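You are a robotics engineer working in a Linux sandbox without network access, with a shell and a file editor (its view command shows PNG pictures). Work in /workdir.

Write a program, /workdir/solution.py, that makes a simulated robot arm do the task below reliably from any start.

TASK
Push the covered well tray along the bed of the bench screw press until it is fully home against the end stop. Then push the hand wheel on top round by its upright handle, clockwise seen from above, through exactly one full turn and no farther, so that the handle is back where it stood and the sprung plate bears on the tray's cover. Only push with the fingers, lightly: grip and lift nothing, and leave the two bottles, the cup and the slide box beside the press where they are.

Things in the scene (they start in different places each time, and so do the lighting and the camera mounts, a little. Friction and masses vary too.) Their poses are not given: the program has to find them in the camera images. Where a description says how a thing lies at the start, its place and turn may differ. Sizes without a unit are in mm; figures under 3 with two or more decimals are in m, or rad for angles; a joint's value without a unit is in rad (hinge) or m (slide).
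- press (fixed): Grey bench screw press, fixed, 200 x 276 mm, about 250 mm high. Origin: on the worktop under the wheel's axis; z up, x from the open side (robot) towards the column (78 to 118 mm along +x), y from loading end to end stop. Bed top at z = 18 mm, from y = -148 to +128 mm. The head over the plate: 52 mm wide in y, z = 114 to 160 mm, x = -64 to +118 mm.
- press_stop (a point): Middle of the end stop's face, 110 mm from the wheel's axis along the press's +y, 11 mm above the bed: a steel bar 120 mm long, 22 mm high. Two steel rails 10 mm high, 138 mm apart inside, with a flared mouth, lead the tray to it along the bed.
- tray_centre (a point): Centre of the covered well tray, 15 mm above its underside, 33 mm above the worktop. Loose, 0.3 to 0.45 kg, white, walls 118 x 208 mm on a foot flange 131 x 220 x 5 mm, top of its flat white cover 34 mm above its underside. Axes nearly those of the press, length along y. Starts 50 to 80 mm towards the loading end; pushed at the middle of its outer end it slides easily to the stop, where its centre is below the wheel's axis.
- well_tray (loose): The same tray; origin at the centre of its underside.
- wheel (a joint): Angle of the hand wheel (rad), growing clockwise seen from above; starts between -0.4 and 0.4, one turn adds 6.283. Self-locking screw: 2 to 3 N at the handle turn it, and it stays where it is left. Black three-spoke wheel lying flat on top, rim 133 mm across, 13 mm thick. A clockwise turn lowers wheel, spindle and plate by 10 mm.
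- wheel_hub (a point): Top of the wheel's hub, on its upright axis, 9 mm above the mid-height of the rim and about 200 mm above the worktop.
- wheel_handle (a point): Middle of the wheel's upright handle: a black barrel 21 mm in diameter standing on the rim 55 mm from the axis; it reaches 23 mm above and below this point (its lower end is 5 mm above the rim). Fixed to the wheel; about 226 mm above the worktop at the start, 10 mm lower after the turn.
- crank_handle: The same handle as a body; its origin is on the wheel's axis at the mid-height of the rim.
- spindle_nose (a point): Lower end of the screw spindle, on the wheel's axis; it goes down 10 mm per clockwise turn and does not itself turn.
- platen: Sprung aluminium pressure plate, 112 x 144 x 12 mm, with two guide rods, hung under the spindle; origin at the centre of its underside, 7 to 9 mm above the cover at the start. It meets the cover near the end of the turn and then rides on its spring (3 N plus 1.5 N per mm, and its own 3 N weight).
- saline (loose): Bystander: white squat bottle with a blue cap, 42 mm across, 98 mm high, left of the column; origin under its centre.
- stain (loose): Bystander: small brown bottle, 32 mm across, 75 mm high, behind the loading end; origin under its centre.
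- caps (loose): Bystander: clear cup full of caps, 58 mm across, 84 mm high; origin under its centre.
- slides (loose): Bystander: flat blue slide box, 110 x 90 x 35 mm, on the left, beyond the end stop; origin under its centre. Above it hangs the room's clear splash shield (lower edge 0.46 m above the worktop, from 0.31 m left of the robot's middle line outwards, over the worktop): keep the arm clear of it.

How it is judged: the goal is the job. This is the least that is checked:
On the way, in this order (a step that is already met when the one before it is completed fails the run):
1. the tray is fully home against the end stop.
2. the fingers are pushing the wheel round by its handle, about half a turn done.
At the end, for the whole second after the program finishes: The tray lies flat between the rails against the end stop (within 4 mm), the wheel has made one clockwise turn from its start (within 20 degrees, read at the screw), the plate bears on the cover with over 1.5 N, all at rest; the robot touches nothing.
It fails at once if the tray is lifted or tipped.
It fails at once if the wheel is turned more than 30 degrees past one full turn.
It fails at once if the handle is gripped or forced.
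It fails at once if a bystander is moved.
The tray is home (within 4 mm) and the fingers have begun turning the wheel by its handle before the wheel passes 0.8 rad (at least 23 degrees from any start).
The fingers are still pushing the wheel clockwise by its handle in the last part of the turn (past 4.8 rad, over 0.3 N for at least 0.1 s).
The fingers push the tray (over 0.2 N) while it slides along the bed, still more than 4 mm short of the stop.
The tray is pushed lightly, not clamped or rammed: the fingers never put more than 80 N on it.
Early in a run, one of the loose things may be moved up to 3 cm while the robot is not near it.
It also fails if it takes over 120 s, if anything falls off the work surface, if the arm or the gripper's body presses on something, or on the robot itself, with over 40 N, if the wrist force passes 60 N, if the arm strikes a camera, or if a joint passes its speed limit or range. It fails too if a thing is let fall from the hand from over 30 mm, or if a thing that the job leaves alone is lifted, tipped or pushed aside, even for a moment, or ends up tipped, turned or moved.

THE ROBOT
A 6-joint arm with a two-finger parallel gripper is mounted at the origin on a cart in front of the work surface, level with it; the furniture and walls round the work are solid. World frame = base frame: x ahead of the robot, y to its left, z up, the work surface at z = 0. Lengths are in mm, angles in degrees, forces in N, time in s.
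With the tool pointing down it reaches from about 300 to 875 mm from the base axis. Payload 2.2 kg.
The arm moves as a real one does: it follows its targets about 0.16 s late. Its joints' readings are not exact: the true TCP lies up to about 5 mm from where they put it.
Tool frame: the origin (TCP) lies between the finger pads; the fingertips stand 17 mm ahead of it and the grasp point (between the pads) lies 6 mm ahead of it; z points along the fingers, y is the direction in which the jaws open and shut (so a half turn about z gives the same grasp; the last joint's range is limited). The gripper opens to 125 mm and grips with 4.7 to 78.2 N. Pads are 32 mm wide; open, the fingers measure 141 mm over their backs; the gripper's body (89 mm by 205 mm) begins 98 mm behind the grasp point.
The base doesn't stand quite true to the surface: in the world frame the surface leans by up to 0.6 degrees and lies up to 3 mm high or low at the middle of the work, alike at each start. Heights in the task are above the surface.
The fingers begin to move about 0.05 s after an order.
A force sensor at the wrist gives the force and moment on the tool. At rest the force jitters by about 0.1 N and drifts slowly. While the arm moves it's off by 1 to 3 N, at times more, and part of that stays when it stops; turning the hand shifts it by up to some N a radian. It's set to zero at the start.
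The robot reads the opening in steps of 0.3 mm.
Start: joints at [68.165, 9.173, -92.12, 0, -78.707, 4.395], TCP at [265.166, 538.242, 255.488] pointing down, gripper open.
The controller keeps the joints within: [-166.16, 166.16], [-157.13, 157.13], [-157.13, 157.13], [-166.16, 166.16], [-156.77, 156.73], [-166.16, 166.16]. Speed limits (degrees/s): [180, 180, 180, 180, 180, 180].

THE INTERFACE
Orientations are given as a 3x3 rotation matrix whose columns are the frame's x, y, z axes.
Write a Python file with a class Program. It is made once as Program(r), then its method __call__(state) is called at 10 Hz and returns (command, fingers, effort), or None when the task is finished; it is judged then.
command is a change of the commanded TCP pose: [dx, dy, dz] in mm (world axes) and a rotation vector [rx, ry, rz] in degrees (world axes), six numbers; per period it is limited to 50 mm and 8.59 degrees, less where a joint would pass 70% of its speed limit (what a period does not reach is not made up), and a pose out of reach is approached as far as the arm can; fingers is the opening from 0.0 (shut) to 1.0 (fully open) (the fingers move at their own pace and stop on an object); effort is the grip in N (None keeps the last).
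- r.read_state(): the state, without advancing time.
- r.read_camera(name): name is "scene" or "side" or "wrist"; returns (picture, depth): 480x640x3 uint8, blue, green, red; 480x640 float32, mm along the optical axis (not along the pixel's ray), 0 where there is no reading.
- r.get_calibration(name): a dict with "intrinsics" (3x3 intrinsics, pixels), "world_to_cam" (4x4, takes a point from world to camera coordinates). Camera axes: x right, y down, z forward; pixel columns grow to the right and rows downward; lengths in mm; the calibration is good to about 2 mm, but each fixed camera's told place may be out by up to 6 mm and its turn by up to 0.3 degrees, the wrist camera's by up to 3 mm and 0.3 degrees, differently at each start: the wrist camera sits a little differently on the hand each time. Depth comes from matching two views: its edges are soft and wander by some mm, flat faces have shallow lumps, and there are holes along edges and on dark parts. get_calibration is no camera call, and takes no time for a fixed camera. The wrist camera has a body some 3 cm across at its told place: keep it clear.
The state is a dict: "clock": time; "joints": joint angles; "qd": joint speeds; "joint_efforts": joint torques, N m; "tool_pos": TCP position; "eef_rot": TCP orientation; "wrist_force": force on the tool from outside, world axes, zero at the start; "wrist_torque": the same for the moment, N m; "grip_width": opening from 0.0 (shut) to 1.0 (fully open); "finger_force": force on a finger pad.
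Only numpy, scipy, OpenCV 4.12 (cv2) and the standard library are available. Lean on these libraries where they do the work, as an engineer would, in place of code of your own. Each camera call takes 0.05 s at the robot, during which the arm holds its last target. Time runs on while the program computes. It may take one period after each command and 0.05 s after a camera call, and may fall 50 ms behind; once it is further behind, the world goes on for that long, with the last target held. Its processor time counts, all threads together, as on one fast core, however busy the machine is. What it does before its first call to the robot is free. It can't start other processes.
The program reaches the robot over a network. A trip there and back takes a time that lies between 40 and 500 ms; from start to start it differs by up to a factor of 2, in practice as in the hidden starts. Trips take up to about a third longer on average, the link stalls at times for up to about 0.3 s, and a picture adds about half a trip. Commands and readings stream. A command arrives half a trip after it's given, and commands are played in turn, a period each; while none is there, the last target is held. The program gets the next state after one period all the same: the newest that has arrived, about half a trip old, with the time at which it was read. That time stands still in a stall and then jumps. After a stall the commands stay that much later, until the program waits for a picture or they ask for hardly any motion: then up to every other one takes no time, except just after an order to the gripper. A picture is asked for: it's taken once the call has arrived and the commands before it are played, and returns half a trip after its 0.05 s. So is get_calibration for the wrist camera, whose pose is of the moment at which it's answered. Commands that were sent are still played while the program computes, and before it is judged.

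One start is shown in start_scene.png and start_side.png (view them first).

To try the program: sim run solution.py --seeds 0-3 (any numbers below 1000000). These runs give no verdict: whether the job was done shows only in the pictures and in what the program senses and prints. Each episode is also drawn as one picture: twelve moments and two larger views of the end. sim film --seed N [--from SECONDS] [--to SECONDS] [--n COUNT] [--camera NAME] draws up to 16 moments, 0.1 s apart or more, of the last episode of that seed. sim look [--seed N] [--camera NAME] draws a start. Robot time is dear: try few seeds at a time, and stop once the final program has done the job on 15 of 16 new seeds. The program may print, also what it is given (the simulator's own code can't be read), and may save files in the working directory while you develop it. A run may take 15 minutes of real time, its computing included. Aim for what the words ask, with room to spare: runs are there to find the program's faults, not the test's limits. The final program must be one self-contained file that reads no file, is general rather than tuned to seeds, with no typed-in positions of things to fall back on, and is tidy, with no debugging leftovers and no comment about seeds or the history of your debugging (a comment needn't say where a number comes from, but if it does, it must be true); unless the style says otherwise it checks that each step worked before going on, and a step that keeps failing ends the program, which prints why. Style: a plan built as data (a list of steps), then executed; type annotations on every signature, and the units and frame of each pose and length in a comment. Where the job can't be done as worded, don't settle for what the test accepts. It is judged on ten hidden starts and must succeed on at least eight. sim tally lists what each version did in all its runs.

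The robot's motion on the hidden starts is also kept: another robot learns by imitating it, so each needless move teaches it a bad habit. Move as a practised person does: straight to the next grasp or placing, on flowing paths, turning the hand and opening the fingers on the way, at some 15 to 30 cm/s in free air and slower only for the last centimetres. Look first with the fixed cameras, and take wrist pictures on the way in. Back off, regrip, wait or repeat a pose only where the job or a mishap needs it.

View /workdir/start_scene.png

View /workdir/start_side.png

```bash
cd /workdir; ls -la; sim --help; sim run --help; sim look --help; sim film --help; nproc; python3 -V
```

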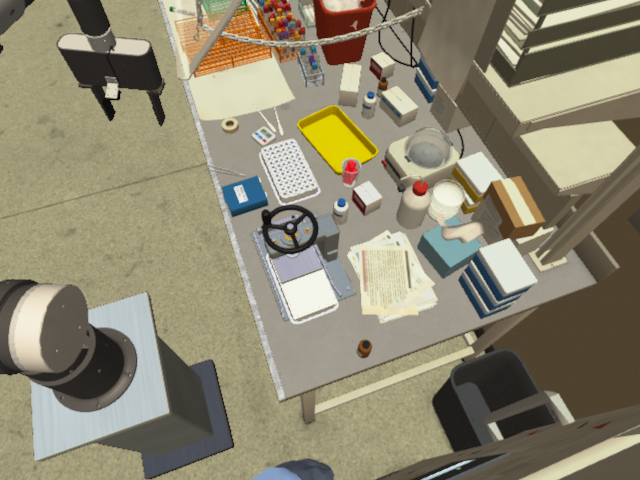

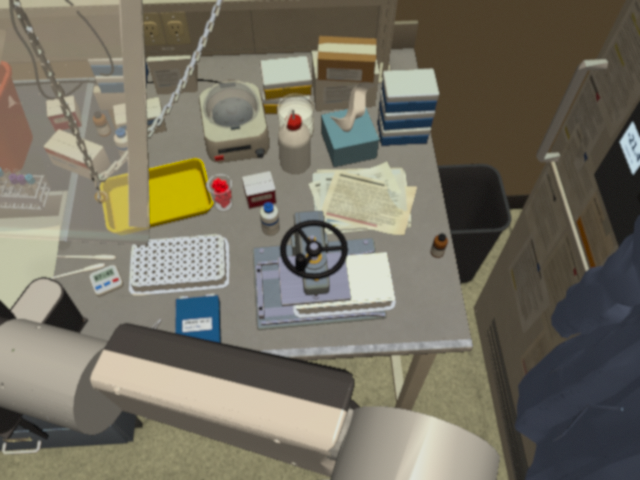

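```text
total 836
drwxr-xr-x  3 agent agent   4096 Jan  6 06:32 .
drwxr-xr-x 23 root  root    4096 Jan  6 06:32 ..
drwxr-xr-x  2 agent agent   4096 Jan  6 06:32 pics
-rw-r--r--  1 agent agent 470192 Jan  1  1970 start_scene.png
-rw-r--r--  1 agent agent 370836 Jan  1  1970 start_side.png
usage: sim [-h] {run,look,film,tally} ...

positional arguments:
  {run,look,film,tally}

options:
  -h, --help            show this help message and exit
usage: sim run [-h] [--seeds SEEDS] [--film] program

positional arguments:
  program

options:
  -h, --help     show this help message and exit
  --seeds SEEDS
  --film
usage: sim look [-h] [--seed SEED] [--camera CAMERA]

options:
  -h, --help       show this help message and exit
  --seed SEED
  --camera CAMERA
usage: sim film [-h] [--seed SEED] [--from START] [--to STOP] [--n N]
                [--camera CAMERA]

options:
  -h, --help       show this help message and exit
  --seed SEED
  --from START
  --to STOP
  --n N
  --camera CAMERA
4
Python 3.13.15
```

```bash
cd /workdir; mkdir -p dev data; cat > dev/probe.py <<'E'
import numpy as np, pickle, time, os
class Program:
    def __init__(self, r):
        self.r=r
    def __call__(self, s):
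        r=self.r
        out={'state':s}
        for n in ('scene','side','wrist'):
            p,d=r.read_camera(n); c=r.get_calibration(n)
            out[n]=(p,d,c)
            print(n, r.read_state()['clock'])
        k=len([f for f in os.listdir('/workdir/data') if f.startswith('probe')])
        pickle.dump(out,open(f'/workdir/data/probe_{time.time_ns()}.pkl','wb'))
        print(s)
        for n in ('scene','side','wrist'): print(n,out[n][2])
        return None
E
sim run dev/probe.py --seeds 0-3; ls data pics
```

```text
seed 0: ran (2.38 s)
  peaks (forces smoothed over 0.04 s; joint_speed as a share of its limit): {'wrist_N': 0.15, 'joint_speed': 0.0}
  printed:
    scene 0.225
    side 0.525
    wrist 1.0
    {'clock': 0.0, 'joints': array([ 68.16984938,   9.53166769, -92.12376843,   0.14216119,
           -78.72897699,   4.39290492]), 'qd': array([ 0.05145047, -0.02267103, -0.03372018, -0.00950001, -0.01614566,
           -0.00378303]), 'joint_efforts': array([-1.31658727e-01, -3.90076425e+01,  3.40086913e+01, -1.88418090e+00,
            1.86153278e-02,  1.67612762e-02]), 'tool_pos': array([263.99233517, 537.91650598, 251.56337923]), 'eef_rot': array([[ 0.44229283,  0.8968581 , -0.00475347],
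           [ 0.89684434, -0.44231426, -0.00532269],
           [-0.00687623, -0.00190894, -0.99997454]]), 'wrist_force': array([0., 0., 0.]), 'wrist_torque': array([-5.62276444e-05, -7.91140920e-04,  4.78569370e-04]), 'finger_force': 0.0, 'grip_width': 0.9998960332693537}
    scene {'intrinsics': array([[449.0188921 ,   0.        , 315.86012862],
           [  0.        , 449.0188921 , 233.88540088],
           [  0.        ,   0.        ,   1.        ]]), 'world_to_cam': array([[ 9.35216421e-01, -3.53496608e-01, -2.02582096e-02,
            -5.16890660e+02],
           [-3.16533632e-01, -8.09045986e-01, -4.95228284e-01,
             3.32758033e+02],
           [ 1.58671695e-01,  4.69558028e-01, -8.68526656e-01,
             1.06481374e+03],
           [ 0.00000000e+00,  0.00000000e+00,  0.00000000e+00,
             1.00000000e+00]])}
    side {'intrinsics': array([[636.80065092,   0.        , 318.32730977],
           [  0.        , 636.80065092, 233.05702936],
           [  0.        ,   0.        ,   1.        ]]), 'world_to_cam': array([[-1.12565020e-01, -9.93637088e-01, -3.80183178e-03,
             1.55139247e+02],
           [-8.40655952e-01,  9.72728651e-02, -5.32762199e-01,
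             5.73516828e+02],
           [ 5.29742095e-01, -5.67743552e-02, -8.46256454e-01,
             1.13372494e+03],
           [ 0.00000000e+00,  0.00000000e+00,  0.00000000e+00,
             1.00000000e+00]])}
    wrist {'intrinsics': array([[347.69594411,   0.        , 323.93985477],
           [  0.        , 347.69594411, 240.93284305],
           [  0.        ,   0.        ,   1.        ]]), 'world_to_cam': array([[ 8.96734306e-01, -4.42561151e-01, -2.68559440e-03,
             1.56095562e+00],
           [-4.32253033e-01, -8.77117917e-01,  2.09335796e-01,
             5.58574915e+02],
           [-9.49994736e-02, -1.86557733e-01, -9.77840126e-01,
             5.67726139e+02],
           [ 0.00000000e+00,  0.00000000e+00,  0.00000000e+00,
             1.00000000e+00]])}
seed 1: ran (3.09 s)
  peaks (forces smoothed over 0.04 s; joint_speed as a share of its limit): {'wrist_N': 0.15, 'joint_speed': 0.0}
  printed:
    scene 0.35
    side 0.85
    wrist 1.6417
    {'clock': 0.0, 'joints': array([ 68.17058501,   9.53234186, -92.12479434,   0.14142894,
           -78.72876918,   4.39485072]), 'qd': array([ 0.02049247, -0.00084779, -0.02711738,  0.00726876,  0.07000081,
            0.03527887]), 'joint_efforts': array([-1.22607232e-01, -3.90623768e+01,  3.40293500e+01, -1.87798217e+00,
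            6.47397333e-02,  3.89349641e-02]), 'tool_pos': array([263.98675237, 537.91050479, 251.54760126]), 'eef_rot': array([[ 0.44230948,  0.8968499 , -0.00475146],
           [ 0.89683594, -0.44233095, -0.0053516 ],
           [-0.0069013 , -0.00189421, -0.99997439]]), 'wrist_force': array([0., 0., 0.]), 'wrist_torque': array([0.00916977, 0.00611283, 0.00345527]), 'finger_force': 0.0, 'grip_width': 0.9998960332693537}
    scene {'intrinsics': array([[449.0188921 ,   0.        , 315.86012862],
           [  0.        , 449.0188921 , 233.88540088],
           [  0.        ,   0.        ,   1.        ]]), 'world_to_cam': array([[ 9.32034133e-01, -3.62357421e-01, -3.07788680e-03,
            -5.46166293e+02],
           [-3.14712216e-01, -8.05215049e-01, -5.02578298e-01,
             3.62651239e+02],
           [ 1.79634615e-01,  4.69388777e-01, -8.64526217e-01,
             1.04219525e+03],
           [ 0.00000000e+00,  0.00000000e+00,  0.00000000e+00,
             1.00000000e+00]])}
    side {'intrinsics': array([[636.80065092,   0.        , 318.32730977],
           [  0.        , 636.80065092, 233.05702936],
           [  0.        ,   0.        ,   1.        ]]), 'world_to_cam': array([[-1.24480946e-01, -9.92211596e-01,  4.54353542e-03,
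             1.50369668e+02],
           [-8.52276073e-01,  1.04577920e-01, -5.12531906e-01,
             5.71922762e+02],
           [ 5.08064947e-01, -6.76728032e-02, -8.58656160e-01,
             1.16017137e+03],
           [ 0.00000000e+00,  0.00000000e+00,  0.00000000e+00,
             1.00000000e+00]])}
    wrist {'intrinsics': array([[347.69594411,   0.        , 323.93985477],
           [  0.        , 347.69594411, 240.93284305],
           [  0.        ,   0.        ,   1.        ]]), 'world_to_cam': array([[ 8.96734478e-01, -4.42560802e-01, -2.68563804e-03,
             1.56355634e+00],
           [-4.32252775e-01, -8.77118267e-01,  2.09334860e-01,
             5.58576159e+02],
           [-9.49990258e-02, -1.86556912e-01, -9.77840326e-01,
             5.67724475e+02],
           [ 0.00000000e+00,  0.00000000e+00,  0.00000000e+00,
             1.00000000e+00]])}
seed 2: ran (2.63 s)
  peaks (forces smoothed over 0.04 s; joint_speed as a share of its limit): {'wrist_N': 0.15, 'joint_speed': 0.0}
  printed:
    scene 0.2667
    side 0.6417
    wrist 1.225
    {'clock': 0.0, 'joints': array([ 68.17157518,   9.53236704, -92.12432121,   0.14209259,
           -78.72956953,   4.3954409 ]), 'qd': array([ 0.01490976, -0.02879857,  0.03958003,  0.02528429,  0.04830875,
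           -0.03670104]), 'joint_efforts': array([-1.31508779e-01, -3.90991699e+01,  3.40070601e+01, -1.88501300e+00,
            2.24027602e-02, -3.00016215e-02]), 'tool_pos': array([263.97295432, 537.91533883, 251.55106465]), 'eef_rot': array([[ 0.4423052 ,  0.89685195, -0.0047642 ],
           [ 0.89683799, -0.44232676, -0.00535316],
           [-0.00690832, -0.00190498, -0.99997432]]), 'wrist_force': array([0., 0., 0.]), 'wrist_torque': array([-0.00014077,  0.00133217,  0.00100458]), 'finger_force': 0.0, 'grip_width': 0.9998960332693537}
    scene {'intrinsics': array([[449.0188921 ,   0.        , 315.86012862],
           [  0.        , 449.0188921 , 233.88540088],
           [  0.        ,   0.        ,   1.        ]]), 'world_to_cam': array([[ 9.38732725e-01, -3.44645501e-01,  5.91214956e-04,
            -5.32953969e+02],
           [-2.99536270e-01, -8.16711937e-01, -4.93213580e-01,
             3.22954098e+02],
           [ 1.70466693e-01,  4.62818637e-01, -8.69908050e-01,
             1.06695925e+03],
           [ 0.00000000e+00,  0.00000000e+00,  0.00000000e+00,
             1.00000000e+00]])}
    side {'intrinsics': array([[636.80065092,   0.        , 318.32730977],
           [  0.        , 636.80065092, 233.05702936],
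           [  0.        ,   0.        ,   1.        ]]), 'world_to_cam': array([[-7.67167851e-02, -9.97025457e-01, -7.40085329e-03,
             1.65824371e+02],
           [-8.44358089e-01,  6.89137115e-02, -5.31328823e-01,
             6.04807450e+02],
           [ 5.30258383e-01, -3.45128688e-02, -8.47133348e-01,
             1.13459713e+03],
           [ 0.00000000e+00,  0.00000000e+00,  0.00000000e+00,
             1.00000000e+00]])}
    wrist {'intrinsics': array([[347.69594411,   0.        , 323.93985477],
           [  0.        , 347.69594411, 240.93284305],
           [  0.        ,   0.        ,   1.        ]]), 'world_to_cam': array([[ 8.96734525e-01, -4.42560706e-01, -2.68580512e-03,
             1.56443242e+00],
           [-4.32252620e-01, -8.77118273e-01,  2.09335158e-01,
             5.58577478e+02],
           [-9.49992838e-02, -1.86557117e-01, -9.77840262e-01,
             5.67723222e+02],
           [ 0.00000000e+00,  0.00000000e+00,  0.00000000e+00,
             1.00000000e+00]])}
seed 3: ran (3.16 s)
  peaks (forces smoothed over 0.04 s; joint_speed as a share of its limit): {'wrist_N': 0.15, 'joint_speed': 0.0}
  printed:
    scene 0.3583
    side 0.8833
    wrist 1.7083
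    {'clock': 0.0, 'joints': array([ 68.1708617 ,   9.53223468, -92.12505596,   0.14200899,
           -78.72777908,   4.39446311]), 'qd': array([ 0.00753718,  0.01362836,  0.01601075,  0.03419578,  0.01233866,
           -0.02618798]), 'joint_efforts': array([-1.66443868e-01, -3.91609858e+01,  3.39976566e+01, -1.83818470e+00,
            4.20994740e-02, -5.92057254e-03]), 'tool_pos': array([263.98229434, 537.91718181, 251.54564879]), 'eef_rot': array([[ 0.44230093,  0.8968541 , -0.00475521],
           [ 0.89684026, -0.44232239, -0.00533439],
           [-0.00688751, -0.00190526, -0.99997447]]), 'wrist_force': array([0., 0., 0.]), 'wrist_torque': array([-0.00721885,  0.00113067,  0.00550311]), 'finger_force': 0.0, 'grip_width': 0.9998960332693537}
    scene {'intrinsics': array([[449.0188921 ,   0.        , 315.86012862],
           [  0.        , 449.0188921 , 233.88540088],
           [  0.        ,   0.        ,   1.        ]]), 'world_to_cam': array([[ 9.51999203e-01, -3.05848790e-01,  1.24110638e-02,
            -5.40852449e+02],
           [-2.58499153e-01, -8.25008813e-01, -5.02532235e-01,
             3.26828720e+02],
           [ 1.63938113e-01,  4.75202037e-01, -8.64469386e-01,
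             1.06531012e+03],
           [ 0.00000000e+00,  0.00000000e+00,  0.00000000e+00,
             1.00000000e+00]])}
    side {'intrinsics': array([[636.80065092,   0.        , 318.32730977],
           [  0.        , 636.80065092, 233.05702936],
           [  0.        ,   0.        ,   1.        ]]), 'world_to_cam': array([[-3.00614096e-02, -9.99166227e-01,  2.76253808e-02,
             1.21773269e+02],
           [-8.46932327e-01,  1.07835576e-02, -5.31591336e-01,
             5.93216791e+02],
           [ 5.30850210e-01, -3.93772130e-02, -8.46550347e-01,
             1.14415151e+03],
           [ 0.00000000e+00,  0.00000000e+00,  0.00000000e+00,
             1.00000000e+00]])}
    wrist {'intrinsics': array([[347.69594411,   0.        , 323.93985477],
           [  0.        , 347.69594411, 240.93284305],
           [  0.        ,   0.        ,   1.        ]]), 'world_to_cam': array([[ 8.96734506e-01, -4.42560741e-01, -2.68634502e-03,
             1.56236016e+00],
           [-4.32252622e-01, -8.77118439e-01,  2.09334458e-01,
             5.58577123e+02],
           [-9.49994557e-02, -1.86556252e-01, -9.77840410e-01,
             5.67725119e+02],
           [ 0.00000000e+00,  0.00000000e+00,  0.00000000e+00,
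             1.00000000e+00]])}
4 run
data:
probe_1799217166980465622.pkl
probe_1799217167061523740.pkl
probe_1799217167157272288.pkl
probe_1799217167309950697.pkl

pics:
```

```bash
cd /workdir; cat > dev/lib.py <<'E'
import numpy as np, cv2, pickle, glob
def cloud(d,c):
    K=c['intrinsics'];T=np.linalg.inv(c['world_to_cam'])
    v,u=np.mgrid[:480,:640]
    P=np.stack([(u-K[0,2])/K[0,0]*d,(v-K[1,2])/K[1,1]*d,d],-1)
    return P@T[:3,:3].T+T[:3,3]
def ortho(p,d,c,x0,x1,y0,y1,s=2,zmax=260,rad=2):
    P=cloud(d,c)[d>0]; col=p[d>0]
    m=P[:,2]<zmax+100;P=P[m];col=col[m]
    o=np.argsort(P[:,2]);P=P[o];col=col[o]
    H=int((x1-x0)*s);W=int((y1-y0)*s)
    a=np.zeros((H,W,3),np.uint8);b=a.copy()
    cm=cv2.applyColorMap(np.clip(P[:,2]/zmax*255,0,255).astype(np.uint8)[:,None],cv2.COLORMAP_TURBO)[:,0]
    for q,k,z in zip(P,col,cm):
        if x0<q[0]<x1 and y0<q[1]<y1:
            pt=(int((y1-q[1])*s),int((x1-q[0])*s))
            cv2.circle(a,pt,rad,k.tolist(),-1);cv2.circle(b,pt,rad,z.tolist(),-1)
    return np.hstack([a,b])
E
cat > dev/v.py <<'E'
from lib import *
fs=sorted(glob.glob('data/probe*'))
o=pickle.load(open(fs[0],'rb'))
for n in('scene','side','wrist'): print(np.linalg.inv(o[n][2]['world_to_cam'])[:3,3])
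cv2.imwrite('pics/o.png',np.vstack([ortho(*o[n],350,800,-300,250,s=1.5) for n in ('scene','side')]))
rows=[]
for f in fs:
    o=pickle.load(open(f,'rb'))
    r=[]
    for n,(u,v) in (('scene',(295,260)),('side',(320,270))):
        p,d,c=o[n]
        z=cloud(d,c)[...,2]
        cm=cv2.applyColorMap(np.clip(z/260*255,0,255).astype(np.uint8),cv2.COLORMAP_TURBO);cm[d==0]=0
        for im in(p,cm): r.append(cv2.resize(im[v-100:v+100,u-100:u+100],None,fx=2.2,fy=2.2,interpolation=cv2.INTER_NEAREST))
    rows.append(np.hstack(r))
cv2.imwrite('pics/c.png',np.vstack(rows))
cv2.imwrite('pics/w.png',o['wrist'][0])
E
python3 dev/v.py
```

View /workdir/pics/o.png

View /workdir/pics/c.png

View /workdir/pics/w.png

```text
[ 415.15678305 -413.72834498 1087.756875  ]
[ -78.23406233  162.80979541 1283.73393421]
[293.97699747 596.54367642 438.21692176]
```

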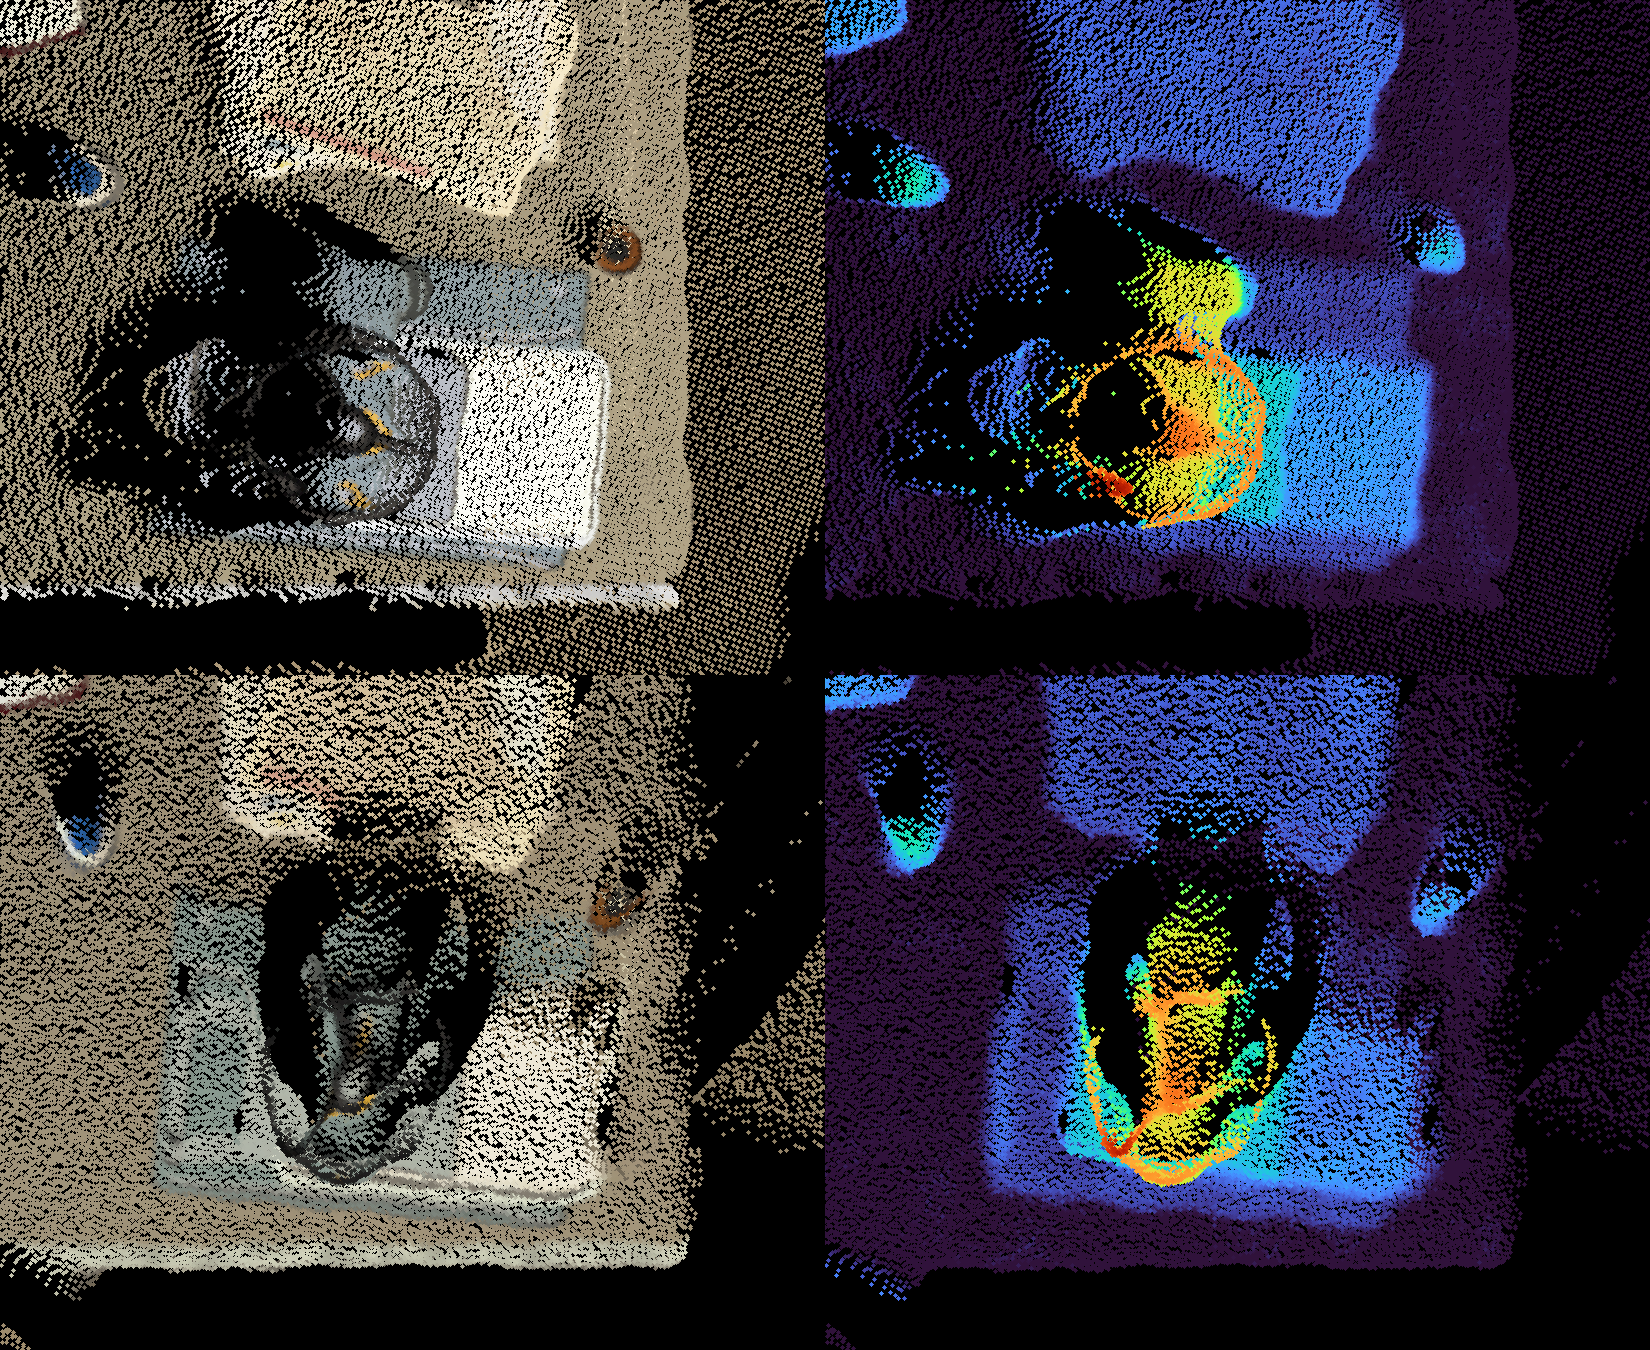

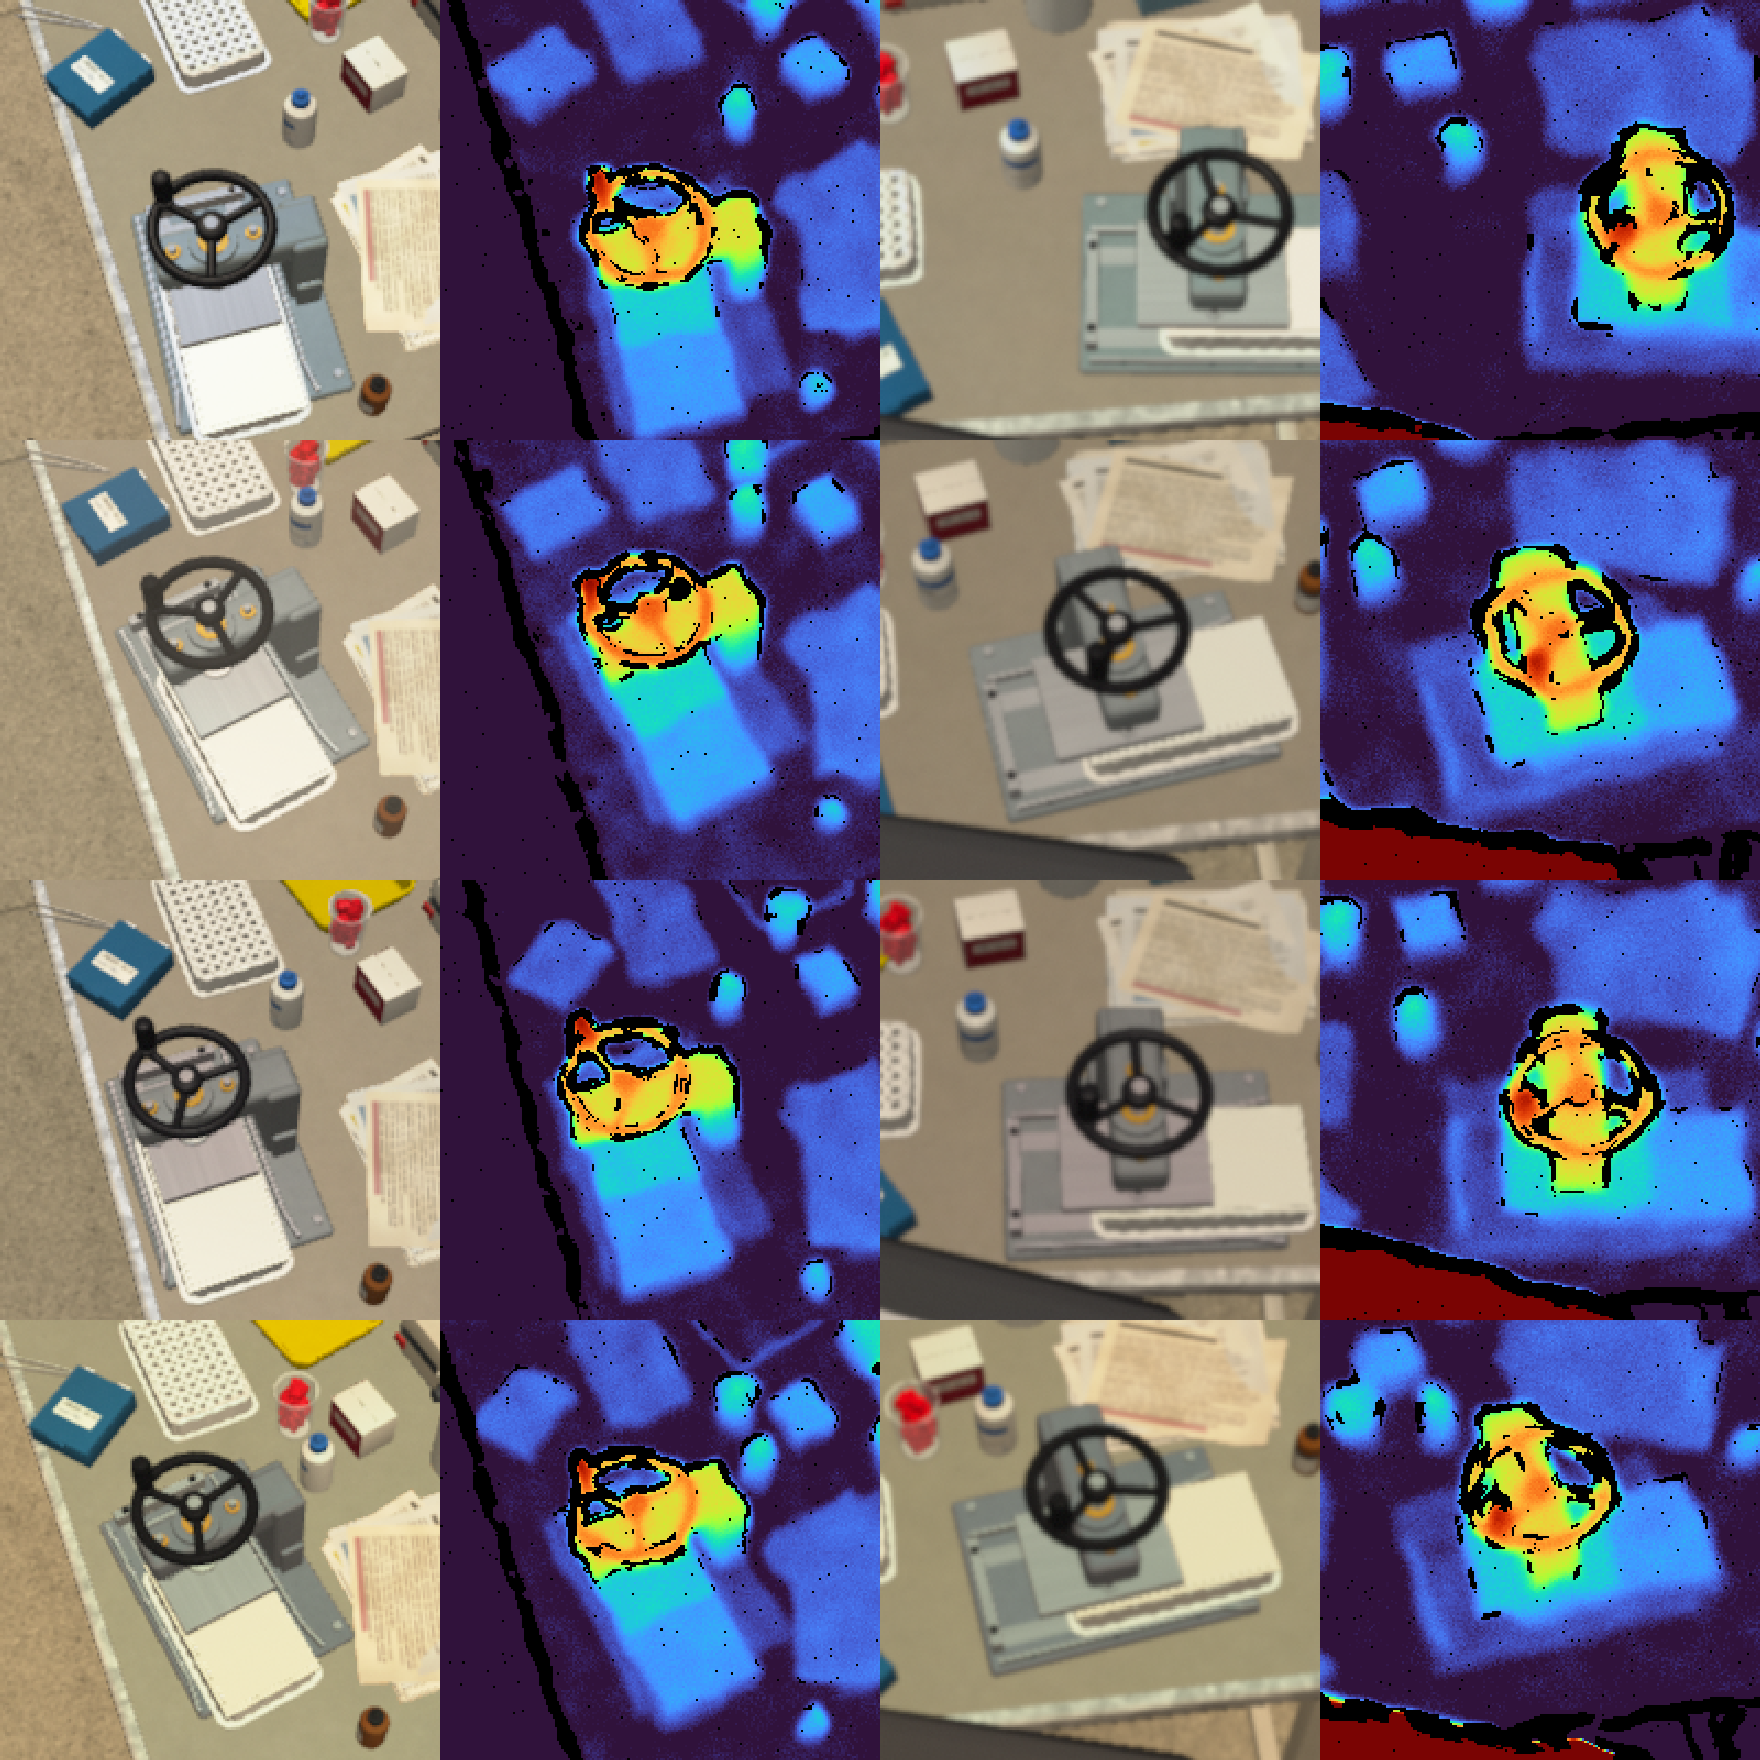

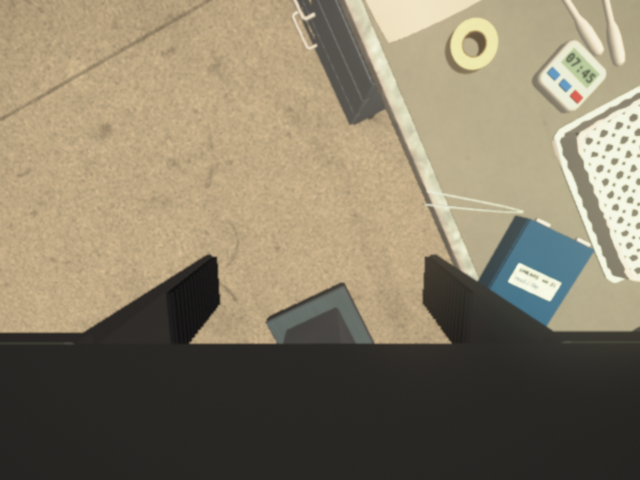

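```bash
cd /workdir; cat > dev/v2.py <<'E'
from lib import *
fs=sorted(glob.glob('data/probe*'))
o=pickle.load(open(fs[0],'rb'))
cv2.imwrite('pics/o.png',np.vstack([ortho(*o[n],-100,1000,-500,900,s=.6,zmax=900,rad=1) for n in ('scene','side')]))
s=o['state'];T=np.eye(4);T[:3,:3]=s['eef_rot'];T[:3,3]=s['tool_pos']
print(np.round(np.linalg.inv(T)@np.linalg.inv(o['wrist'][2]['world_to_cam']),4))
p,d,c=o['scene']
cv2.imwrite('pics/g.png',np.hstack([cv2.resize(p[0:160,30:200],None,fx=5,fy=5,interpolation=cv2.INTER_CUBIC),cv2.resize((np.clip((o['wrist'][0][200:400,60:260]/255.)**.5*400-60,0,255)).astype(np.uint8),None,fx=4,fy=4)]))
E
python3 dev/v2.py; for s in 4 5; do sim look --seed $s; done; ls pics
```

View /workdir/pics/o.png

View /workdir/pics/g.png

```text
[[-3.000000e-04 -9.793000e-01 -2.026000e-01  6.456150e+01]
 [ 1.000000e+00 -1.000000e-04 -8.000000e-04  6.207000e-01]
 [ 8.000000e-04 -2.026000e-01  9.793000e-01 -1.871179e+02]
 [ 0.000000e+00  0.000000e+00  0.000000e+00  1.000000e+00]]
picture: /workdir/pics/look_1.png
picture: /workdir/pics/look_2.png
c.png
g.png
look_1.png
look_2.png
o.png
w.png
```

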